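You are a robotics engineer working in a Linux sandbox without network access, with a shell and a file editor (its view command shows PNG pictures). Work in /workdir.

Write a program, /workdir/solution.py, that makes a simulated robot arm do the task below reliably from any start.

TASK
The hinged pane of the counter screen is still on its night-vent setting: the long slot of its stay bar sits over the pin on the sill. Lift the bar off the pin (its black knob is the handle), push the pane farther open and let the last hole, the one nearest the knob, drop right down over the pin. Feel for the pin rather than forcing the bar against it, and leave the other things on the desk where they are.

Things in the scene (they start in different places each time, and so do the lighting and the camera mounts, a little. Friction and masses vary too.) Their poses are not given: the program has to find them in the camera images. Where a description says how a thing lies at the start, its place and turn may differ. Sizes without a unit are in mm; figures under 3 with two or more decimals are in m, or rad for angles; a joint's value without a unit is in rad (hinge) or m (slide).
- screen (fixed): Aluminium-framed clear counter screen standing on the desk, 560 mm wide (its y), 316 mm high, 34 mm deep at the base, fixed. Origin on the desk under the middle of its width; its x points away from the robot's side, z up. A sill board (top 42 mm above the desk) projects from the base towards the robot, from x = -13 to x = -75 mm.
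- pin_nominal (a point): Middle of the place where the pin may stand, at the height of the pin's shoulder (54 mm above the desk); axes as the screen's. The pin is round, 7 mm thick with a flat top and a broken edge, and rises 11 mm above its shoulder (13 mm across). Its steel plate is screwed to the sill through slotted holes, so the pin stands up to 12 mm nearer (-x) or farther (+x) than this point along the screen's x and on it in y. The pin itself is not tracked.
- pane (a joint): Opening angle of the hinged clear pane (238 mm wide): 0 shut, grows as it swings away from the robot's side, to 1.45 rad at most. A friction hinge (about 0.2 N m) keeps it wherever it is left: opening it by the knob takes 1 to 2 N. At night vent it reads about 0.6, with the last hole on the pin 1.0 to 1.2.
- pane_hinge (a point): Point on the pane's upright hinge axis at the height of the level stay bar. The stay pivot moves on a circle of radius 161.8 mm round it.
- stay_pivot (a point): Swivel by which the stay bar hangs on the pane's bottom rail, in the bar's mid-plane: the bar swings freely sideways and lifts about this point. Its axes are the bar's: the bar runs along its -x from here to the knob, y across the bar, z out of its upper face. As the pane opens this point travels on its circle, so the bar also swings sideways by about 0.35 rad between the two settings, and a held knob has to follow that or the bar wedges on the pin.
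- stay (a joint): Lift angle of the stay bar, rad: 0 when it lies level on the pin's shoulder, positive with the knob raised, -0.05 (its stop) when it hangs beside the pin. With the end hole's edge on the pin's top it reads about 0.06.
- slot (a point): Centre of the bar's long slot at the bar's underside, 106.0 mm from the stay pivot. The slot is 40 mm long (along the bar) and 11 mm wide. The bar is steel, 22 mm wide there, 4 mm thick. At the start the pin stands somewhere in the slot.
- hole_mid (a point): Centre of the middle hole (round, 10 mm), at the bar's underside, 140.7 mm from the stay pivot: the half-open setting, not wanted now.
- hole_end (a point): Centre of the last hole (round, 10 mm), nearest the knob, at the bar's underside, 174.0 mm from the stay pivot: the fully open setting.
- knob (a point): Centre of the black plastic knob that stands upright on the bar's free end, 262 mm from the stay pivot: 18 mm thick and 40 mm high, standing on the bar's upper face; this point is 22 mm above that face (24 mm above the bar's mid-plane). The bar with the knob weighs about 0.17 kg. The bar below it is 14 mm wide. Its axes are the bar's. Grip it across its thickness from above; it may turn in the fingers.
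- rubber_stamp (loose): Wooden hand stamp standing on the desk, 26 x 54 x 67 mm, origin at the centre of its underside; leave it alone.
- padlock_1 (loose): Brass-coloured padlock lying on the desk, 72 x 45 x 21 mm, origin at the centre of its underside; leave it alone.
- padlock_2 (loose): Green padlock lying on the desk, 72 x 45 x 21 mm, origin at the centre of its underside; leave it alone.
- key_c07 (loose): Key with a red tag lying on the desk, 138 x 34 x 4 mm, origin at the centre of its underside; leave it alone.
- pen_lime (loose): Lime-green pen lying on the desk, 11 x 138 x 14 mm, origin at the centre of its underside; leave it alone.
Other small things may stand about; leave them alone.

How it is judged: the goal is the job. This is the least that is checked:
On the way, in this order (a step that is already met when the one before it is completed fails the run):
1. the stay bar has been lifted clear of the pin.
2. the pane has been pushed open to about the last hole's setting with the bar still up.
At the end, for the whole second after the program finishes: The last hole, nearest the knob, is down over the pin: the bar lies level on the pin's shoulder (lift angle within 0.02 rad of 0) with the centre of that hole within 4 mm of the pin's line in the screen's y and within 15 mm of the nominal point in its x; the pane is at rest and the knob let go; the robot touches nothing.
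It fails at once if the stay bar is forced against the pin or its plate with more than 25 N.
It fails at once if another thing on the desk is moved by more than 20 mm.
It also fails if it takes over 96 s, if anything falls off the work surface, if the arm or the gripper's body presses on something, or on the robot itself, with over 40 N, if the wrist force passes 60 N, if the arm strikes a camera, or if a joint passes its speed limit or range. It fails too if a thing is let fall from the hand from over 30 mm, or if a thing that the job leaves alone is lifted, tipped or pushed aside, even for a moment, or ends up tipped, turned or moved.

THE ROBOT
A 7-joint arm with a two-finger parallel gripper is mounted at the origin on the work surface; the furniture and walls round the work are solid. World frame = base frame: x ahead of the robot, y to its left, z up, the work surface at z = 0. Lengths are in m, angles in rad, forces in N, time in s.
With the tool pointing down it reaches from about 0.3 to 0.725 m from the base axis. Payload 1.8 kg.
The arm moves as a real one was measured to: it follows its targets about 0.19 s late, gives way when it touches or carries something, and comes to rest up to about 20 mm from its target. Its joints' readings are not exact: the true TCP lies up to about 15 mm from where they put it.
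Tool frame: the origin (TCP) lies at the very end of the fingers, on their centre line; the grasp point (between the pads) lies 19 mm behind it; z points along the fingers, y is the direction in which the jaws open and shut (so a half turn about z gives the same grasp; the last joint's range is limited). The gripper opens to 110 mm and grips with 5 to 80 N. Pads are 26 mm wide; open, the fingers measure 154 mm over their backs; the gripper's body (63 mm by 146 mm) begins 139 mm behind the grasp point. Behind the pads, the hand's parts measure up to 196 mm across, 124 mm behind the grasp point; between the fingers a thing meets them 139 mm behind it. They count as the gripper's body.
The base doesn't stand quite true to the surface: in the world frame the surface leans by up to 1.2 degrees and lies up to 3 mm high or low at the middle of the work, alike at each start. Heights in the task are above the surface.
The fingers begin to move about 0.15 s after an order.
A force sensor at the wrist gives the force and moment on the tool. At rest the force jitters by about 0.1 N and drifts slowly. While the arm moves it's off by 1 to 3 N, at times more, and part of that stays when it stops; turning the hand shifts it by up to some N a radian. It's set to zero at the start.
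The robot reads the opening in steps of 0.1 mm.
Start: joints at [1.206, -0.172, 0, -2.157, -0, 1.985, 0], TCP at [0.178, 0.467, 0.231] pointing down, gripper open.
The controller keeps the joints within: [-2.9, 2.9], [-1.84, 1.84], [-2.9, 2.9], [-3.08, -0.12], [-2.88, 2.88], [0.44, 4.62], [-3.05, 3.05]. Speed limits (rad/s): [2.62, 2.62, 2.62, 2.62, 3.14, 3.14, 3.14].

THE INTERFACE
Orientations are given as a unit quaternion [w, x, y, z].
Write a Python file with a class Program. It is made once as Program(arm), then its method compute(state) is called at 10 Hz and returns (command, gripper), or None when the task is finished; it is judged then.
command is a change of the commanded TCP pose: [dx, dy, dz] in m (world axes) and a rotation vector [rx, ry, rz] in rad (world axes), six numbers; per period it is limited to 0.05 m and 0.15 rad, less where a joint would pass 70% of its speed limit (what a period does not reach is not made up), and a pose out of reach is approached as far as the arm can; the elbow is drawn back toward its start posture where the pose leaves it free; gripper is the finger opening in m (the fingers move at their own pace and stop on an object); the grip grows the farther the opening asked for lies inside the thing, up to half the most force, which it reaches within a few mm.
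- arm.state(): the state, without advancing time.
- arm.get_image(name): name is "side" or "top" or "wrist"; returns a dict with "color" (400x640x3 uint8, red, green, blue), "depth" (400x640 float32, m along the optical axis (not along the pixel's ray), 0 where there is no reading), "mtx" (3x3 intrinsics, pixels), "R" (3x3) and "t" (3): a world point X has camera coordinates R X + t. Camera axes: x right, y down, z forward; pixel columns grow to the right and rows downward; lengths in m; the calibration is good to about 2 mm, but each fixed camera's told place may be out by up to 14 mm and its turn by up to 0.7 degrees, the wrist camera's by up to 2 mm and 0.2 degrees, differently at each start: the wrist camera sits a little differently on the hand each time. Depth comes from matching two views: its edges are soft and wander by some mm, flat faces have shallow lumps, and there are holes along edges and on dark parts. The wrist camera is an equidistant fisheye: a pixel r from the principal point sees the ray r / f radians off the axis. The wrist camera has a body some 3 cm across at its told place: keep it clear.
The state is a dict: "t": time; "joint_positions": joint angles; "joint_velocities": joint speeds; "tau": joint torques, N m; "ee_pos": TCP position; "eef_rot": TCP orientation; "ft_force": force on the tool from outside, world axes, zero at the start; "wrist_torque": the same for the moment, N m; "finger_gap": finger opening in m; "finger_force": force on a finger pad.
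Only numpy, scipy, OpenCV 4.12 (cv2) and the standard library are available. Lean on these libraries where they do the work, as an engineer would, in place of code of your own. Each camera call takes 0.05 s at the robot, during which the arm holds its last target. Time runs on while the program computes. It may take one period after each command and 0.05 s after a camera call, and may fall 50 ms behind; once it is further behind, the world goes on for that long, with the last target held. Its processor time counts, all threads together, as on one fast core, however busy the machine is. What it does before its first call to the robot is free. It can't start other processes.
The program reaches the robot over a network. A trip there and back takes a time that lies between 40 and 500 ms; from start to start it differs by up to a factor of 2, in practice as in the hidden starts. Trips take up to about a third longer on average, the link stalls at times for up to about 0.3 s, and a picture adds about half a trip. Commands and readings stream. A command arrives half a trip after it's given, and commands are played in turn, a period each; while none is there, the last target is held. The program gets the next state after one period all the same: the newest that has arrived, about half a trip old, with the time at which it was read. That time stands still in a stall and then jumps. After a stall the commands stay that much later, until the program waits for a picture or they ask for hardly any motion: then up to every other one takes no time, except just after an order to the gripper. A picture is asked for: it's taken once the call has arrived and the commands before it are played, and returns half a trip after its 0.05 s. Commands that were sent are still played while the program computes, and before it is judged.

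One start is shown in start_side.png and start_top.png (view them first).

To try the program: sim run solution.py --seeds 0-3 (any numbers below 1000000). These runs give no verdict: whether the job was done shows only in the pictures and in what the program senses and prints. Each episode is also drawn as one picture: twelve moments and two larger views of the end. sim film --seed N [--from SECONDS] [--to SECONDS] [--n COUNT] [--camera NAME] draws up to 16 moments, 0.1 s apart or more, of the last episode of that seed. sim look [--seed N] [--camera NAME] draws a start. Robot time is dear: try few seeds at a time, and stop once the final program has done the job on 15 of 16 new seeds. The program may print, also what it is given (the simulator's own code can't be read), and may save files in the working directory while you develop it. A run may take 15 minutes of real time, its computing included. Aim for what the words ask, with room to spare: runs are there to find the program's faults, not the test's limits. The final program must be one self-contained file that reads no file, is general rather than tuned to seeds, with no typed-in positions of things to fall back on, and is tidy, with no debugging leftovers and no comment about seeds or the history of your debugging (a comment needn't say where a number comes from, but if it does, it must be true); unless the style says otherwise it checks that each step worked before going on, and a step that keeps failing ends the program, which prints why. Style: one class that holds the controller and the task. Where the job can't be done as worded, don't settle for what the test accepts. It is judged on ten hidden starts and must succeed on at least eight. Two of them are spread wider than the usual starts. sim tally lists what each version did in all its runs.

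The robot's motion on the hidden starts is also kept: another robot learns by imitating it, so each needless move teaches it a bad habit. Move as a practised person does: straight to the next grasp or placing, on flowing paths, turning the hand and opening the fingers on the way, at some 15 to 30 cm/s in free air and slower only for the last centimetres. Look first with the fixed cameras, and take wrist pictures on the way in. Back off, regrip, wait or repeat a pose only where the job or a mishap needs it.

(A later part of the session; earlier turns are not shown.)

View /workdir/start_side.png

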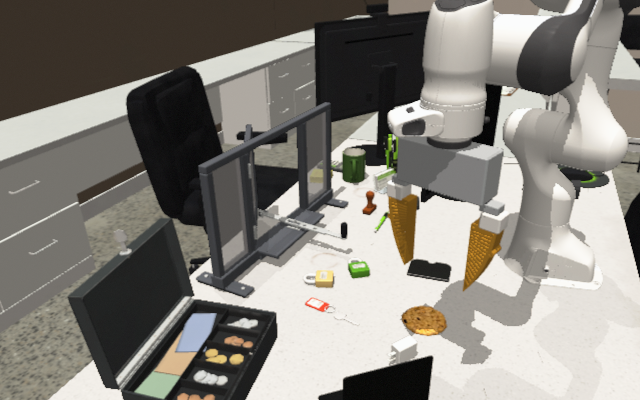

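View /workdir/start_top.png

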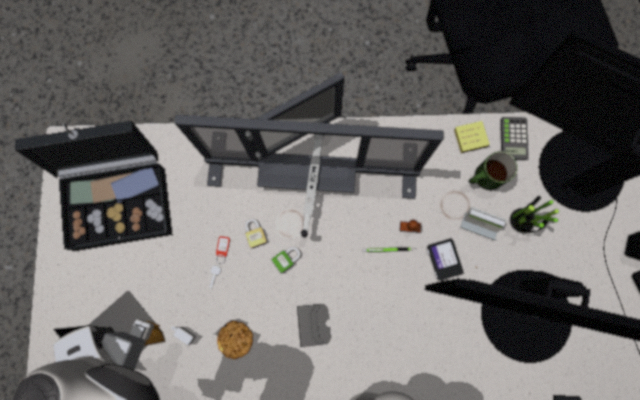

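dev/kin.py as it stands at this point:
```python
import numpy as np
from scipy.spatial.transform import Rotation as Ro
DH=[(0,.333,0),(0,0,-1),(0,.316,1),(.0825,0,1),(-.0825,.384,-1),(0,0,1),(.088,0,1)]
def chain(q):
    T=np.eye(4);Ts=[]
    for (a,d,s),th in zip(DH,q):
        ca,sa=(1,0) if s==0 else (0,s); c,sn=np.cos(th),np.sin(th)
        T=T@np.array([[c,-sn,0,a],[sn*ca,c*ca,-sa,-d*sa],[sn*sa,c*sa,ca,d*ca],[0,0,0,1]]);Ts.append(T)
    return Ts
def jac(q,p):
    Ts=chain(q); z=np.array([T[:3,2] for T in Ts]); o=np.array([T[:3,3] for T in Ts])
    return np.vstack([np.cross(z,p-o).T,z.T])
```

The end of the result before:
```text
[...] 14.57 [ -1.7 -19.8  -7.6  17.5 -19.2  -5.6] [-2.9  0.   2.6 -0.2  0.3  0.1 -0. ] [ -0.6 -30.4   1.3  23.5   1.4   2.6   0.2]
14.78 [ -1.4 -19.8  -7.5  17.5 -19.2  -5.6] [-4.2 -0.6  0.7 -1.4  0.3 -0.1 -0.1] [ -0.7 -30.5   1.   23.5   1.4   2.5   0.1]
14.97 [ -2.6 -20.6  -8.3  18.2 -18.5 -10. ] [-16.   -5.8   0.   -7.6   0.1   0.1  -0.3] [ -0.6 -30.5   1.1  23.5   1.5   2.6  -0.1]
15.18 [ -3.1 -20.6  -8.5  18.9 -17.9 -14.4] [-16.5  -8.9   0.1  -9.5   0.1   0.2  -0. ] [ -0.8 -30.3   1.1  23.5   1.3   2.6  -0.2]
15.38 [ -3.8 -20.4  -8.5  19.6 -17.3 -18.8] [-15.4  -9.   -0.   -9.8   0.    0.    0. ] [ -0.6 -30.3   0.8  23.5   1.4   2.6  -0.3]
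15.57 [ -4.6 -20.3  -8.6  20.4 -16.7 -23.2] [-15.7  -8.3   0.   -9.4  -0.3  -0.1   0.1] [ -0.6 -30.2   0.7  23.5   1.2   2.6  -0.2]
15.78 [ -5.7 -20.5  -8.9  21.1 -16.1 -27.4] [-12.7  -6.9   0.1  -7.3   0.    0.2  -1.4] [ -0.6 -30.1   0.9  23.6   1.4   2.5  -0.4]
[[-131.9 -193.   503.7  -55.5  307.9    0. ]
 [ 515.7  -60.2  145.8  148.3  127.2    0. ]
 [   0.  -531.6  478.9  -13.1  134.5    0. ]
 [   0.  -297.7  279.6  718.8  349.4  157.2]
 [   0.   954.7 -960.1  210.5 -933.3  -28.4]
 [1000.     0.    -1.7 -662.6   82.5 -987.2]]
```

```bash
cd /workdir; cat > dev/v7.py <<'E'
import pickle,glob,sys;sys.path.insert(0,'dev')
from kin import *
np.set_printoptions(precision=2,suppress=True,linewidth=200)
log,pics=pickle.load(open(glob.glob('dev/p1_*.pkl')[0],'rb'))
from scipy.optimize import least_squares
rows=[]
for i in range(30,len(log)):
    st=log[i][0]; p=(log[i-4][1]+log[i-5][1])/2;q=log[i-4][2]
    R=Ro.from_quat(st['eef_rot'],scalar_first=True)
    e=np.r_[p-st['ee_pos'],(Ro.from_quat(q)*R.inv()).as_rotvec()]
    J=jac(st['joint_positions'],st['ee_pos'])
    eq=np.zeros(7); eq[[0,1,3,4,5,6]]=np.linalg.solve(J[:,[0,1,3,4,5,6]],e)
    Jf=jac(st['joint_positions'],st['ee_pos']-R.apply([0,0,.2413]))
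    rows.append((st['t'],eq,Jf,st['tau'],(log[i][0]['joint_positions']-log[i-1][0]['joint_positions'])*10,st['joint_positions']))
for kx in (400,750):
  print(kx)
  for t,eq,Jf,tau,v,q in rows[::3]:
    K=np.diag([40,30,50,25,35,25,10])+Jf.T@np.diag([kx]*3+[15]*3)@Jf
    print('%.2f'%t,(K@eq)[[1,3,5]],(tau-K@eq)[[1,3,5]],v[[1,3,5]]*100)
E
python3 dev/v7.py
```

```text
400
3.86 [0.34 1.43 0.82] [-21.41  23.87   3.09] [0.01 0.01 0.  ]
4.16 [0.47 1.31 0.82] [-21.44  23.94   3.  ] [ 0.02 -0.01 -0.  ]
4.97 [0.48 1.25 0.84] [-21.7   23.95   3.07] [ 0.07 -0.    0.01]
5.27 [1.35 0.38 0.94] [-22.16  24.18   2.98] [ 0.86 -0.01  1.27]
5.57 [ 2.76 -1.7   1.  ] [-24.34  24.94   2.76] [11.6  -3.45 14.84]
5.87 [0.2  0.24 0.9 ] [-23.59  23.48   2.95] [ 6.64 -1.51  6.17]
6.17 [0.06 0.28 0.85] [-23.13  23.26   3.02] [ 0.   -0.    0.26]
6.97 [0.12 0.23 0.85] [-23.16  23.25   2.94] [ 0.03 -0.02  0.01]
7.27 [0.82 1.35 1.  ] [-23.38  22.93   2.85] [ 0.09 -0.    1.52]
7.57 [2.11 3.44 1.17] [-25.06  21.61   2.79] [11.25 12.1   0.94]
7.87 [2.27 3.43 1.02] [-27.62  21.22   2.77] [20.27 21.2   0.01]
8.17 [1.26 2.37 0.71] [-28.89  22.22   2.87] [15.19 15.58 -0.01]
8.47 [0.38 1.47 0.54] [-28.76  23.24   3.  ] [2.54 2.34 0.01]
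9.28 [0.4  1.43 0.53] [-28.72  23.28   3.03] [ 0.02 -0.01  0.  ]
9.57 [0.41 1.45 0.54] [-28.65  23.28   3.04] [ 0.01 -0.    0.  ]
9.88 [0.57 1.52 0.52] [-28.66  23.21   3.06] [ 0.02  0.37 -0.03]
10.18 [0.67 1.52 0.48] [-28.89  23.28   2.98] [0.7  0.79 0.  ]
10.47 [0.65 1.53 0.45] [-28.96  23.22   3.  ] [ 0.9   0.94 -0.  ]
10.78 [0.58 1.44 0.42] [-28.93  23.34   3.05] [0.42 0.39 0.02]
11.07 [0.57 1.44 0.42] [-28.9   23.39   3.08] [-0.    0.02  0.02]
11.38 [0.24 1.68 0.37] [-28.83  23.31   2.99] [-0.01  0.36 -0.01]
11.68 [-0.13  1.72  0.13] [-28.9   23.26   2.94] [-0.02  1.4   0.01]
11.97 [-0.48  1.74 -0.12] [-28.81  23.16   3.03] [-0.    1.29 -0.  ]
12.28 [-0.71  1.65 -0.36] [-28.96  23.3    2.92] [0.   1.31 0.01]
12.57 [-0.56  1.43 -0.42] [-29.05  23.58   2.99] [0.03 0.03 0.  ]
12.88 [-0.56  1.43 -0.42] [-29.05  23.52   3.02] [-0.01 -0.01  0.01]
13.18 [-0.79  0.96 -0.48] [-29.08  23.47   3.08] [0.01 0.01 0.  ]
13.47 [-1.08  0.39 -0.56] [-29.    23.66   3.12] [-0.01 -0.    0.01]
13.78 [-1.37 -0.16 -0.64] [-29.11  23.61   3.21] [ 0.01 -0.04  0.01]
14.07 [-1.6  -0.08 -0.59] [-29.01  23.62   3.06] [-1.18 -1.72 -0.  ]
14.38 [-1.48 -0.02 -0.58] [-28.99  23.57   3.08] [-0.32 -0.18  0.  ]
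14.68 [-1.49 -0.05 -0.59] [-28.88  23.52   3.05] [-0.   -0.01  0.  ]
14.97 [-1.57 -0.12 -0.57] [-28.91  23.66   3.16] [-0.58 -0.76  0.01]
15.28 [-1.56 -0.12 -0.54] [-28.78  23.58   3.15] [-0.91 -0.98 -0.02]
15.57 [-1.55 -0.12 -0.51] [-28.66  23.65   3.1 ] [-0.83 -0.94 -0.01]
15.88 [-1.48 -0.03 -0.48] [-28.66  23.49   3.09] [-0.44 -0.41 -0.  ]
750
3.86 [0.34 2.16 1.05] [-21.41  23.13   2.86] [0.01 0.01 0.  ]
4.16 [0.55 1.97 1.03] [-21.53  23.29   2.78] [ 0.02 -0.01 -0.  ]
4.97 [0.6  1.88 1.05] [-21.81  23.33   2.86] [ 0.07 -0.    0.01]
5.27 [2.06 0.36 1.01] [-22.87  24.2    2.91] [ 0.86 -0.01  1.27]
5.57 [ 4.57 -3.15  0.71] [-26.15  26.39   3.05] [11.6  -3.45 14.84]
5.87 [0.42 0.27 0.92] [-23.81  23.45   2.93] [ 6.64 -1.51  6.17]
6.17 [0.2  0.36 0.88] [-23.27  23.18   3.  ] [ 0.   -0.    0.26]
6.97 [0.29 0.27 0.87] [-23.33  23.2    2.92] [ 0.03 -0.02  0.01]
7.27 [1.09 2.   1.19] [-23.65  22.28   2.65] [ 0.09 -0.    1.52]
7.57 [2.54 5.19 1.7 ] [-25.49  19.86   2.26] [11.25 12.1   0.94]
7.87 [2.8  5.13 1.56] [-28.14  19.52   2.24] [20.27 21.2   0.01]
8.17 [1.5  3.57 1.08] [-29.13  21.03   2.5 ] [15.19 15.58 -0.01]
8.47 [0.36 2.25 0.77] [-28.74  22.46   2.77] [2.54 2.34 0.01]
9.28 [0.38 2.18 0.76] [-28.71  22.52   2.81] [ 0.02 -0.01  0.  ]
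9.57 [0.4  2.22 0.77] [-28.64  22.51   2.81] [ 0.01 -0.    0.  ]
9.88 [0.62 2.3  0.76] [-28.71  22.42   2.81] [ 0.02  0.37 -0.03]
10.18 [0.76 2.28 0.72] [-28.99  22.51   2.74] [0.7  0.79 0.  ]
10.47 [0.73 2.31 0.7 ] [-29.04  22.45   2.75] [ 0.9   0.94 -0.  ]
10.78 [0.64 2.18 0.65] [-28.99  22.61   2.82] [0.42 0.39 0.02]
11.07 [0.63 2.17 0.65] [-28.96  22.66   2.85] [-0.    0.02  0.02]
11.38 [0.06 2.61 0.64] [-28.66  22.38   2.71] [-0.01  0.36 -0.01]
11.68 [-0.55  2.75  0.41] [-28.48  22.24   2.66] [-0.02  1.4   0.01]
11.97 [-1.13  2.84  0.17] [-28.16  22.05   2.74] [-0.    1.29 -0.  ]
12.28 [-1.5   2.76 -0.08] [-28.17  22.19   2.64] [0.   1.31 0.01]
12.57 [-1.25  2.39 -0.18] [-28.36  22.61   2.75] [0.03 0.03 0.  ]
12.88 [-1.24  2.39 -0.18] [-28.36  22.55   2.78] [-0.01 -0.01  0.01]
13.18 [-1.51  1.68 -0.32] [-28.36  22.75   2.92] [0.01 0.01 0.  ]
13.47 [-1.83  0.83 -0.49] [-28.25  23.22   3.04] [-0.01 -0.    0.01]
13.78 [-2.16 -0.   -0.66] [-28.32  23.45   3.23] [ 0.01 -0.04  0.01]
14.07 [-2.52  0.14 -0.59] [-28.1   23.39   3.07] [-1.18 -1.72 -0.  ]
14.38 [-2.34  0.22 -0.58] [-28.12  23.32   3.07] [-0.32 -0.18  0.  ]
14.68 [-2.35  0.18 -0.59] [-28.02  23.29   3.05] [-0.   -0.01  0.  ]
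14.97 [-2.46  0.09 -0.59] [-28.02  23.46   3.19] [-0.58 -0.76  0.01]
15.28 [-2.44  0.08 -0.57] [-27.9   23.38   3.18] [-0.91 -0.98 -0.02]
15.57 [-2.42  0.08 -0.54] [-27.78  23.45   3.12] [-0.83 -0.94 -0.01]
15.88 [-2.33  0.21 -0.49] [-27.81  23.25   3.09] [-0.44 -0.41 -0.  ]
```

```bash
cd /workdir; cat > solution.py <<'E'
"""Moves a window stay from its night-vent slot to its last hole.

The top camera finds the screen and the knob roughly. Wrist depth pictures then fix the
sill, the bar and the pin. The bar is lifted by its knob, the pane is pushed open, and the
bar is set down just short of the last hole and slid until it drops over the pin.

Lengths are in m. "Screen axes" have x away from the robot and z up from the desk. The
bar's pose in them is (x, y of its pivot, heading, lift).
"""
import cv2
import numpy as np
from scipy import ndimage
from scipy.optimize import least_squares
from scipy.spatial.transform import Rotation, Slerp

# The screen
RAIL_TOP, SCREEN_WIDTH = 0.316, 0.560
SILL_TOP, SILL_FRONT, SILL_HALF_WIDTH = 0.042, -0.075, 0.123
SHOULDER, PIN_TOP = 0.054, 0.065
PIN_LINE = -0.0175
HINGE, HINGE_RADIUS = np.array([0.012, 0.122]), 0.1618

# The bar; places along it are distances from its pivot
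BAR_MID, BAR_TOP = 0.056, 0.058
SLOT, HOLE_MID, HOLE_END, NECK, KNOB = 0.106, 0.1407, 0.174, 0.211, 0.262
KNOB_RISE = 0.024
LIFT_CLEAR, LIFT_AIM = 0.17, 0.11
LIFT_ON_PIN = (PIN_TOP - SHOULDER) / HOLE_END

# The arm: modified Denavit-Hartenberg rows (a, d, alpha), and its springs and dry friction
LINKS = [(0, 0.333, 0), (0, 0, -np.pi / 2), (0, 0.316, np.pi / 2), (0.0825, 0, np.pi / 2),
         (-0.0825, 0.384, -np.pi / 2), (0, 0, np.pi / 2), (0.088, 0, np.pi / 2)]
FLANGE = 0.107
JOINT_STIFFNESS = np.diag([40.0, 30, 50, 25, 35, 25, 10])
FLANGE_STIFFNESS = np.diag([400.0, 400, 400, 15, 15, 15])
JOINT_FRICTION = np.array([0, 0.95, 0, 0.72, 0, 0.62, 0])

# The hand
PERIOD = 0.1
GRASP_POINT = np.array([0, 0, -0.019])
HAND_LEAN = 0.22          # leans away from the screen, which keeps the camera clear of it
HOVER_HEIGHT = 0.172
JAWS_OPEN, JAWS_SHUT = 0.050, 0.016

# Feeling for the pin
LAND_SHORT, PRESS_DEPTH, PRESS_FORCE, SLIDE_SPEED = 0.003, 0.004, 2.0, 0.006
UP = np.array([0.0, 0.0, 1.0])


class Program:
    class Failure(Exception):
        """A step that did not work."""

    def __init__(self, arm):
        self.arm = arm
        self.state = arm.state()
        self.jaws = self.state["finger_gap"]
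        self.held = GRASP_POINT                    # the steered point, in tool axes
        self.sent_pos, self.sent_rot = self.tool_pose(self.state)
        self.goal_pos, self.goal_rot = self.held_point(), self.sent_rot
        self.trim = np.zeros(3)
        self.slip = np.zeros(7)                    # the way each joint last turned, -1 to 1
        self.origin = self.axes = None             # the screen's frame
        self.pin = None
        self.hinge = HINGE
        self.steps = self.task()

    def compute(self, state):
        self.state = state
        try:
            return next(self.steps, None)
        except self.Failure as why:
            print("Stopped:", why)
            return None

    # ------------------------------------------------------------------ the task

    def task(self):
        knob = self.survey()
        bar = yield from self.approach(knob)
        bar = yield from self.grasp(bar)
        bar = yield from self.lift(bar)
        yield from self.push_open(bar)
        for aside in (0, 0, 0.002, -0.002, 0.004, -0.004):
            if (yield from self.feel_for_pin(aside)):
                break
            yield from self.back_off()
        else:
            raise self.Failure("the last hole did not find the pin")
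        yield from self.seat()
        yield from self.let_go()
        self.check_result()

    def approach(self, knob):
        """Comes to a stand above the knob and measures the bar and the pin from there."""
        self.jaws = JAWS_OPEN
        above = self.to_world([*knob, 0])
        above[2] = HOVER_HEIGHT
        seconds = np.linalg.norm(above - self.goal_pos) / 0.19
        yield from self.move(above, self.hand_rotation(0, 0), seconds)
        view = self.look()
        bar = self.find_bar(view, self.guess_level_bar(view, knob))
        self.pin = self.find_pin(view, bar)
        yield from self.take_bearings()
        return bar

    def grasp(self, bar):
        start, knob = self.goal_pos, self.to_world(self.knob_of(bar))
        drop = (start - knob)[2] * UP
        turn = Slerp([0, 1], Rotation.concatenate([self.goal_rot, self.hand_rotation(*bar[2:])]))
        for u in self.ramp(1.1):
            yield self.steer(knob + drop * (1 - u) + (start - knob - drop) * (1 - u) ** 2, turn(u))
        self.jaws = JAWS_SHUT
        if not (yield from self.wait_for(self.holds_knob, 3.0)):
            raise self.Failure("the fingers did not close on the knob")
        pos, rot = self.tool_pose(self.state)
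        self.hold_at(rot.inv().apply(knob - pos) * [1, 0, 1])
        yield from self.take_bearings()
        return self.bar_of(self.to_screen(self.held_point()))

    def lift(self, bar):
        raised = np.r_[bar[:3], LIFT_CLEAR]
        yield from self.carry(bar, raised, 0.9)
        clear = (PIN_TOP - SHOULDER + 0.002) / np.linalg.norm(bar[:2] - self.pin)
        if not (yield from self.wait_for(lambda: self.bar_now()[3] > clear, 2.0)):
            raise self.Failure("the bar did not come clear of the pin")
        return raised

    def push_open(self, bar):
        yield from self.carry(bar, self.bar_over_pin(HOLE_END - LAND_SHORT, LIFT_AIM), 1.5)

    def feel_for_pin(self, aside):
        """Lays the bar on the pin just short of the hole and slides it on; True once it drops."""
        self.check_grip()
        view = self.look()
        bar = self.find_bar(view, self.bar_now(view["state"]))
        self.adopt(bar, view["state"])
        yield from self.take_bearings()
        free = self.state["ft_force"][2]

        aim = self.bar_over_pin(HOLE_END, LIFT_ON_PIN)
        along, across, up = (self.axes @ Rotation.from_euler("z", aim[2]).as_matrix()).T
        target = self.to_world(self.knob_of(aim)) + aside * across
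        short = max(LAND_SHORT, 0)
        yield from self.move(target - short * along - PRESS_DEPTH * up,
                             self.hand_rotation(*aim[2:]), 0.9)
        for _ in range(60):
            off = self.held_point() - target
            if off @ up < -0.003:
                return True
            if off @ along > 0.004:
                return False
            press = self.state["ft_force"][2] - free
            sink = np.clip(0.0012 * (PRESS_FORCE - press), -0.002, 0.003)
            step = SLIDE_SPEED * along - sink * up - 0.5 * (off @ across) * across
            yield self.steer(self.goal_pos + step * PERIOD, self.goal_rot)
        return False

    def back_off(self):
        self.check_grip()
        bar = self.bar_over_pin(HOLE_END - 3 * LAND_SHORT, LIFT_AIM)
        yield from self.move(self.to_world(self.knob_of(bar)), self.hand_rotation(*bar[2:]), 0.9)

    def seat(self):
        bar = self.bar_over_pin(HOLE_END, 0)
        self.goal_pos = self.goal_pos
        yield from self.move(self.to_world(self.knob_of(bar)) - 0.002 * UP,
                             self.hand_rotation(*bar[2:]), 0.7)
        for _ in range(40):
            if self.bar_now()[3] < 0.01:
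                return
            yield self.steer(self.goal_pos - 0.003 * PERIOD * UP, self.goal_rot)
        raise self.Failure("the bar did not go down to the pin's shoulder")

    def let_go(self):
        self.jaws = JAWS_OPEN
        if not (yield from self.wait_for(lambda: self.state["finger_gap"] > 0.024, 3.0)):
            raise self.Failure("the fingers did not open")
        away = self.goal_rot.apply([0, 0, -0.07])
        yield from self.move(self.goal_pos + away, self.goal_rot, 0.8)

    def check_result(self):
        view = self.look()
        bar = self.find_bar(view, self.bar_over_pin(HOLE_END, 0))
        miss = np.linalg.norm(bar[:2] - HOLE_END * self.unit(bar[2]) - self.pin)
        if miss > 0.004 or abs(bar[3]) > 0.02:
            raise self.Failure(f"the hole ended {miss * 1e3:.1f} mm off the pin, lift {bar[3]:.3f}")
        print(f"Done: the last hole is over the pin ({miss * 1e3:.1f} mm off, lift {bar[3]:.3f}).")

    def holds_knob(self):
        return 0.014 < self.state["finger_gap"] < 0.021 and self.state["finger_force"] > 3

    def check_grip(self):
        if not self.holds_knob():
            raise self.Failure("the knob slipped out of the fingers")

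    # ------------------------------------------------------------------ the linkage

    @staticmethod
    def unit(angle):
        return np.array([np.cos(angle), np.sin(angle)])

    def to_world(self, point):
        return self.origin + np.asarray(point) @ self.axes.T

    def to_screen(self, point):
        return (point - self.origin) @ self.axes

    def pivot_at(self, point, distance):
        """The place on the pivot's circle that lies `distance` beyond `point`, and the heading."""
        dx, dy = point - self.hinge
        span = np.hypot(dx, dy)
        cosine = (span ** 2 + HINGE_RADIUS ** 2 - distance ** 2) / (2 * span * HINGE_RADIUS)
        angle = np.arctan2(dy, dx) + np.arccos(np.clip(cosine, -1, 1))
        pivot = self.hinge + HINGE_RADIUS * self.unit(angle)
        return np.r_[pivot, np.arctan2(*(pivot - point)[::-1])]

    def bar_over_pin(self, place, lift):
        """The bar's pose with the given place along it straight above the pin."""
        return np.r_[self.pivot_at(self.pin, place * np.cos(lift)), lift]

    def knob_of(self, bar):
        cos, sin = self.unit(bar[3])
        reach = KNOB * cos - KNOB_RISE * sin
        return np.r_[bar[:2] - reach * self.unit(bar[2]), BAR_MID + KNOB * sin + KNOB_RISE * cos]

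    def bar_of(self, knob):
        arm, rise = np.hypot(KNOB, KNOB_RISE), knob[2] - BAR_MID
        lift = np.arcsin(rise / arm) - np.arctan2(KNOB_RISE, KNOB)
        return np.r_[self.pivot_at(knob[:2], np.sqrt(arm ** 2 - rise ** 2)), lift]

    def bar_now(self, state=None):
        return self.bar_of(self.to_screen(self.held_point(state)))

    def adopt(self, bar, state):
        """Fits the hinge and the knob's place in the hand to a bar pose seen in a picture."""
        spoke = bar[:2] - HINGE
        self.hinge = bar[:2] - HINGE_RADIUS * spoke / np.linalg.norm(spoke)
        pos, rot = self.tool_pose(state)
        self.hold_at(rot.inv().apply(self.to_world(self.knob_of(bar)) - pos))

    def hand_rotation(self, heading, lift):
        turn = Rotation.from_euler("ZYX", [heading, lift - HAND_LEAN, np.pi])
        return Rotation.from_matrix(self.axes) * turn

    # ------------------------------------------------------------------ motion

    @staticmethod
    def tool_pose(state):
        return np.array(state["ee_pos"]), Rotation.from_quat(np.roll(state["eef_rot"], -1))

    def held_point(self, state=None):
        pos, rot = self.tool_pose(state or self.state)
        return pos + rot.apply(self.held)

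    def hold_at(self, held):
        self.goal_pos = self.goal_pos + self.goal_rot.apply(held - self.held)
        self.held = held

    def jacobians(self):
        """The arm's Jacobians at the steered point and at the flange."""
        frame, axes, points = np.eye(4), [], []
        for (a, d, alpha), angle in zip(LINKS, self.state["joint_positions"]):
            link = np.eye(4)
            link[:3, :3] = Rotation.from_euler("XZ", [alpha, angle]).as_matrix()
            link[:3, 3] = a, -d * np.sin(alpha), d * np.cos(alpha)
            frame = frame @ link
            axes.append(frame[:3, 2])
            points.append(frame[:3, 3])
        axes, points = np.array(axes), np.array(points)
        return [np.hstack([np.cross(axes, tip - points), axes]).T
                for tip in (self.held_point(), points[-1] + FLANGE * axes[-1])]

    def steer(self, pos, rot):
        """The command for one period. It leads the goal by what the joints' friction holds back."""
        jac, jac_flange = self.jacobians()
        step = np.r_[pos - self.goal_pos, (rot * self.goal_rot.inv()).as_rotvec()]
        turns = np.insert(np.linalg.solve(np.delete(jac, 2, axis=1), step), 2, 0)
        self.slip = np.clip(self.slip + np.clip(turns / 0.001, -0.8, 0.8), -1, 1)
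        stiffness = JOINT_STIFFNESS + jac_flange.T @ FLANGE_STIFFNESS @ jac_flange
        lead = jac @ np.linalg.solve(stiffness, JOINT_FRICTION * self.slip)
        self.goal_pos, self.goal_rot = pos, rot

        new_rot = Rotation.from_rotvec(lead[3:]) * rot
        new_pos = pos + self.trim + lead[:3] - new_rot.apply(self.held)
        command = np.r_[new_pos - self.sent_pos, (new_rot * self.sent_rot.inv()).as_rotvec()]
        self.sent_pos, self.sent_rot = new_pos, new_rot
        return command, self.jaws

    def take_bearings(self):
        """At a standstill, books the gap between goal and arm as a standing offset."""
        yield self.steer(self.goal_pos, self.goal_rot)
        here = self.held_point()
        self.trim += self.goal_pos - here
        self.goal_pos = here

    @staticmethod
    def ramp(seconds):
        u = np.linspace(0, 1, int(np.ceil(seconds / PERIOD)) + 1)[1:]
        return u * u * (3 - 2 * u)

    def move(self, pos, rot, seconds):
        start, turn = self.goal_pos, Slerp([0, 1], Rotation.concatenate([self.goal_rot, rot]))
        for u in self.ramp(seconds):
            yield self.steer(start + u * (pos - start), turn(u))

    def carry(self, start, end, seconds):
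        """Takes the held bar from one pose to another, its pivot following the pane."""
        for u in self.ramp(seconds):
            bar = start + u * (end - start)
            spoke = bar[:2] - self.hinge
            bar[:2] = self.hinge + HINGE_RADIUS * spoke / np.linalg.norm(spoke)
            yield self.steer(self.to_world(self.knob_of(bar)), self.hand_rotation(*bar[2:]))

    def wait_for(self, condition, seconds):
        for _ in range(round(seconds / PERIOD)):
            if condition():
                return True
            yield self.steer(self.goal_pos, self.goal_rot)
        return condition()

    # ------------------------------------------------------------------ vision

    @staticmethod
    def point_cloud(image, fisheye):
        """World points of all pixels (NaN without a reading), and the camera's place."""
        mtx, depth = image["mtx"], image["depth"]
        row, col = np.indices(depth.shape)
        x, y = (col - mtx[0, 2]) / mtx[0, 0], (row - mtx[1, 2]) / mtx[1, 1]
        if fisheye:
            angle = np.hypot(x, y) + 1e-9
            x, y = x * np.tan(angle) / angle, y * np.tan(angle) / angle
        depth = np.where(depth > 0, depth, np.nan)
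        points = np.dstack([x * depth, y * depth, depth])
        return (points - image["t"]) @ image["R"], -image["t"] @ image["R"]

    def fit_desk(self, points):
        """The desk's plane as z = plane . (x, y, 1)."""
        points = points[np.abs(points[:, 2]) < 0.05][::5]
        if len(points) < 200:
            raise self.Failure("the desk is not in view")
        terms = np.c_[points[:, :2], np.ones(len(points))]
        plane = np.array([0, 0, np.median(points[:, 2])])
        for band in (0.015, 0.008, 0.005, 0.003):
            near = np.abs(points[:, 2] - terms @ plane) < band
            plane = np.linalg.lstsq(terms[near], points[near, 2], rcond=None)[0]
        return plane

    def place_screen(self, xy, ahead, plane):
        up = np.r_[-plane[:2], 1] / np.linalg.norm(np.r_[plane[:2], 1])
        left = np.cross(up, ahead)
        left /= np.linalg.norm(left)
        self.axes = np.c_[np.cross(left, up), left, up]
        self.origin = np.r_[xy, plane @ np.r_[xy, 1]]

    def survey(self):
        """Finds the screen by its top rail in the top camera; returns the knob in screen axes."""
        points, _ = self.point_cloud(self.arm.get_image("top"), fisheye=False)
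        in_reach = (np.abs(points[..., 0] - 0.55) < 0.35) & (np.abs(points[..., 1]) < 0.65)
        plane = self.fit_desk(points[in_reach])
        height = points[..., 2] - points[..., :2] @ plane[:2] - plane[2]

        level = in_reach & (np.abs(height - RAIL_TOP) < 0.012)
        labels, count = ndimage.label(ndimage.binary_dilation(level, iterations=2))
        rails = []
        for label in range(1, count + 1):
            xy = points[level & (labels == label)][:, :2].astype(np.float32)
            if len(xy) > 200:
                dx, dy, *centre = cv2.fitLine(xy, cv2.DIST_WELSCH, 0.01, 1e-4, 1e-3).ravel()
                left = np.array([dx, dy]) * np.sign(dy)
                ahead = np.array([left[1], -left[0]])
                ends = np.percentile((xy - centre)[np.abs((xy - centre) @ ahead) < 0.015] @ left,
                                     [0.2, 99.8])
                rails.append((abs(np.ptp(ends) - SCREEN_WIDTH), centre + ends.mean() * left, ahead))
        misfit, middle, ahead = min(rails, key=lambda rail: rail[0], default=(np.inf, None, None))
        if misfit > 0.06:
            raise self.Failure("the top camera does not show the screen")
        self.place_screen(middle, np.r_[ahead, 0], plane)

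        x, y, z = np.moveaxis(self.to_screen(points), -1, 0)
        raised = (np.abs(z - 0.07) < 0.04) & (np.abs(x + 0.18) < 0.085) & (np.abs(y) < 0.07)
        labels, count = ndimage.label(ndimage.binary_dilation(raised, iterations=2))
        if not count:
            raise self.Failure("the top camera does not show the stay bar")
        bar = max((raised & (labels == n + 1) for n in range(count)), key=lambda m: np.ptp(x[m]))
        tip = bar & (x < np.percentile(x[bar], 1) + 0.016)
        return np.array([np.median(x[tip]), np.median(y[tip])])

    def look(self):
        """Takes a wrist picture and fixes the screen's frame on the desk and the sill's outline."""
        image = self.arm.get_image("wrist")
        world, eye = self.point_cloud(image, fisheye=True)
        x, y, _ = np.moveaxis(self.to_screen(world), -1, 0)
        plane = self.fit_desk(world[(np.abs(x + 0.17) < 0.13) & (np.abs(y) < 0.27)])
        self.place_screen(self.origin[:2], self.axes[:, 0], plane)

        points = self.to_screen(world)
        x, y, z = np.moveaxis(points, -1, 0)
        board = self.solid((np.abs(z - SILL_TOP) < 0.004) & (np.abs(x + 0.06) < 0.07)
                           & (np.abs(y) < 0.18))
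        if board.sum() < 1500:
            raise self.Failure("the wrist camera does not show the sill")
        front = np.percentile(x[board & (np.abs(y) < 0.08)], 2)
        middle = np.percentile(y[board & (x < front + 0.04)], [1, 99]).mean()

        near = ((np.abs(x - front - 0.01) < 0.05) & (np.abs(y - middle) < 0.17)
                & (z < SILL_TOP + 0.004))
        xy = self.onto_plane(points[near], self.to_screen(eye), SILL_TOP * UP, UP)[:, :2]
        inside = z[near] > SILL_TOP - 0.015
        used = (xy[:, 0] < front + 0.045) & (np.abs(xy[:, 1] - middle - PIN_LINE) > 0.035)
        shift = self.fit_outline(xy[used], inside[used], self.sill_outline,
                                 [front - SILL_FRONT, middle, 0], "sill")
        self.place_screen(self.to_world([*shift[:2], 0])[:2],
                          self.axes[:, :2] @ self.unit(shift[2]), plane)

        points = self.to_screen(world)
        return {"points": points, "eye": self.to_screen(eye), "state": self.arm.state()}

    @staticmethod
    def solid(mask):
        """A mask without the thin fringes that soft depth edges leave in it."""
        return ndimage.binary_opening(mask, np.ones((3, 3)))

    @staticmethod
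    def onto_plane(points, eye, anchor, normal):
        """Where the sight lines through the points meet a plane."""
        rays = points - eye
        return eye + rays * ((anchor - eye) @ normal / (rays @ normal))[:, None]

    @staticmethod
    def sill_outline(x, y):
        """Signed distance to the sill's front and side edges, negative inside."""
        return np.maximum(SILL_FRONT - x, np.abs(y) - SILL_HALF_WIDTH)

    @staticmethod
    def bar_outline(x, y):
        """Signed distance to the bar's edges, negative on the steel; the pivot is the origin."""
        place, side = -x, np.abs(y)
        body = np.minimum(np.maximum(side - 0.011, place - NECK), side - 0.007)
        slot = np.maximum(np.abs(place - SLOT) - 0.020, side - 0.0055)
        holes = np.minimum(np.hypot(place - HOLE_MID, y), np.hypot(place - HOLE_END, y)) - 0.005
        return np.maximum(body, -np.minimum(slot, holes))

    def fit_outline(self, xy, inside, outline, pose, name, slides=(0,)):
        """The plane pose (x, y, turn) at which an outline best parts inside from outside points."""
        def distance(pose, xy):
            cos, sin = self.unit(pose[2])
            return outline(*((xy - pose[:2]) @ [[cos, -sin], [sin, cos]]).T)

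        def misfit(pose, xy, inside, blur):
            return 0.5 - 0.5 * np.tanh(distance(pose, xy) / blur) - inside

        starts = [np.asarray(pose) + [*slide * self.unit(pose[2]), 0] for slide in slides]
        pose = min(starts, key=lambda start: np.sum(misfit(start, xy, inside, 0.002) ** 2))
        for blur in (0.003, 0.001):
            near = np.abs(distance(pose, xy)) < 4 * blur
            if near.sum() < 300:
                raise self.Failure(f"too little of the {name} is in view")
            fit = least_squares(misfit, pose, args=(xy[near], inside[near], blur),
                                x_scale=[1, 1, 10], ftol=1e-4)
            pose = fit.x
        self.fit_error = np.mean(np.abs(fit.fun) > 0.5)
        if self.fit_error > 0.25:
            raise self.Failure(f"the {name}'s outline does not fit the picture")
        return pose

    def guess_level_bar(self, view, knob):
        x, y, z = np.moveaxis(view["points"], -1, 0)
        steel = self.solid((np.abs(z - BAR_TOP) < 0.004) & (x > knob[0]) & (x < -0.03)
                           & (np.abs(y - PIN_LINE) < 0.06))
        if steel.sum() < 300:
            raise self.Failure("the wrist camera does not show the stay bar")
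        xy = np.c_[x[steel], y[steel]].astype(np.float32)
        dx, dy, *centre = cv2.fitLine(xy, cv2.DIST_HUBER, 0.01, 1e-4, 1e-3).ravel()
        heading = np.arctan(dy / dx)
        along = self.unit(heading)
        return np.r_[centre + ((knob - centre) @ along + KNOB) * along, heading, 0]

    def bar_axes(self, bar):
        return Rotation.from_euler("ZY", bar[2:]).as_matrix()

    def find_bar(self, view, bar):
        """Refines a guess of the bar's pose from its face's height and its outline."""
        points = view["points"][np.isfinite(view["points"][..., 2])]
        points = points[(np.abs(points[:, 1] - PIN_LINE) < 0.08) & (points[:, 2] < 0.13)]
        face = BAR_TOP - BAR_MID
        for slides in (np.arange(-0.024, 0.025, 0.003), (0,)):
            x, y, z = ((points - [*bar[:2], BAR_MID]) @ self.bar_axes(bar)).T
            steel = (self.bar_outline(x, y) < -0.002) & (np.abs(x + 0.17) < 0.06) & (abs(z) < 0.01)
            if steel.sum() < 100:
                raise self.Failure("the stay bar is not where it should be")
            bar = np.r_[bar[:3], bar[3] + np.median((z[steel] - face) / -x[steel])]

            pivot, axes = np.r_[bar[:2], BAR_MID], self.bar_axes(bar)
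            local, eye = (points - pivot) @ axes, (view["eye"] - pivot) @ axes
            x, y, _ = self.onto_plane(local, eye, face * UP, UP).T
            used = (np.abs(x + 0.16) < 0.07) & (np.abs(y) < 0.022) & (local[:, 2] < face + 0.004)
            shift = self.fit_outline(np.c_[x, y][used], local[used, 2] > face - 0.007,
                                     self.bar_outline, [0, 0, 0], "stay bar", slides)
            bar = bar + [*axes[:2, :2] @ shift[:2], shift[2], 0]
        return bar

    def find_pin(self, view, bar):
        """The pin's place, from its top standing proud of the level bar in the slot."""
        points = view["points"]
        x, y, _ = np.moveaxis((points - [*bar[:2], 0]) @ self.bar_axes(bar), -1, 0)
        slot = (np.abs(x + SLOT) < 0.024) & (np.abs(y) < 0.008) & (points[..., 2] < 0.075)
        proud = np.where(slot, points[..., 2] - BAR_TOP - 0.0015, 0).clip(0)
        labels, count = ndimage.label(proud > 0)
        volumes = ndimage.sum_labels(proud, labels, np.arange(count + 1))
        if volumes.max() < 0.02:
            raise self.Failure("the pin is not to be seen in the slot")
        top = labels == volumes.argmax()
        xy = self.onto_plane(points[top], view["eye"], PIN_TOP * UP, UP)[:, :2]
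        self.pin_volume = volumes.max()
        return np.average(xy, axis=0, weights=proud[top])
E
cat > dev/off.py <<'E'
import pickle,glob,sys,time;sys.path.insert(0,'.')
from solution import *
np.set_printoptions(precision=4,suppress=True,linewidth=200)
class Arm:
    def __init__(s,d): s.d=d
    def state(s): return s.d['st']
    def get_image(s,n): return s.d[n]
for f in sorted(glob.glob('dev/cap_*.pkl'))[::-1]:
    d=pickle.load(open(f,'rb')); P=Program(Arm(d)); t=time.time(); k=P.survey(); print(k,P.origin,P.axes[:,0],time.time()-t)
log,pics=pickle.load(open(glob.glob('dev/p1_*.pkl')[0],'rb'))
for img,st in pics:
    d['wrist']=img; P.survey(); t=time.time()
    v=P.look(); e=P.fit_error; t1=time.time(); g=P.guess_level_bar(v,k); b=P.find_bar(v,g); pin=P.find_pin(v,b)
    print(P.origin,P.axes[:,0],'%.3f'%e,g,b,'%.3f'%P.fit_error,pin,'%.3f'%P.pin_volume,'%.4f %.2f %.2f'%(np.linalg.norm(b[:2]-HINGE),t1-t,time.time()-t1))
# averaged outline of the bar
acc=np.zeros((100,500));n=acc+1e-9
for img,st in pics:
    d['wrist']=img; P.survey();v=P.look(); b=P.find_bar(v,P.guess_level_bar(v,k))
E
OMP_NUM_THREADS=1 python3 dev/off.py; python3 -c "import scipy;print(scipy.__version__)"
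```

```text
[-0.1824  0.0097] [0.6298 0.0818 0.0143] [ 0.9947 -0.1025  0.0116] 0.04604792594909668
[-0.1876  0.0113] [ 0.6294  0.1137 -0.0007] [ 0.997  -0.0769  0.0062] 0.031970977783203125
[-0.1862  0.0028] [0.6002 0.0483 0.0089] [0.9999 0.0162 0.0052] 0.0545811653137207
[-0.1801  0.0045] [0.639  0.1096 0.0095] [ 0.9921 -0.1255  0.0052] 0.034909725189208984
[0.6487 0.1241 0.0153] [ 0.9937 -0.1077  0.0299] 0.047 [ 0.0804 -0.0271 -0.0694  0.    ] [ 0.0715 -0.0251 -0.063  -0.0038] 0.136 [-0.0288 -0.0186] 0.091 0.1586 0.04 0.04
[0.6488 0.1238 0.0154] [ 0.9931 -0.1133  0.0303] 0.068 [ 0.0806 -0.0257 -0.059   0.    ] [ 0.0721 -0.0245 -0.0564 -0.0046] 0.132 [-0.0296 -0.0169] 0.077 0.1584 0.03 0.04
[0.6484 0.1241 0.0152] [ 0.9935 -0.1095  0.0301] 0.046 [ 0.0808 -0.0241 -0.0543  0.    ] [ 0.0719 -0.0239 -0.0528 -0.0043] 0.130 [-0.0293 -0.0176] 0.091 0.1577 0.04 0.05
[0.6496 0.123  0.0147] [ 0.9935 -0.1096  0.0305] 0.049 [ 0.0808 -0.0242 -0.0552  0.    ] [ 0.0713 -0.0251 -0.061  -0.0043] 0.116 [-0.0303 -0.0174] 0.138 0.1586 0.03 0.04
[0.6501 0.1231 0.0147] [ 0.9935 -0.1099  0.0306] 0.057 [ 0.0807 -0.0248 -0.0554  0.    ] [ 0.0701 -0.0248 -0.0568 -0.0039] 0.129 [-0.0296 -0.0183] 0.143 0.1579 0.03 0.05
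1.16.1
```

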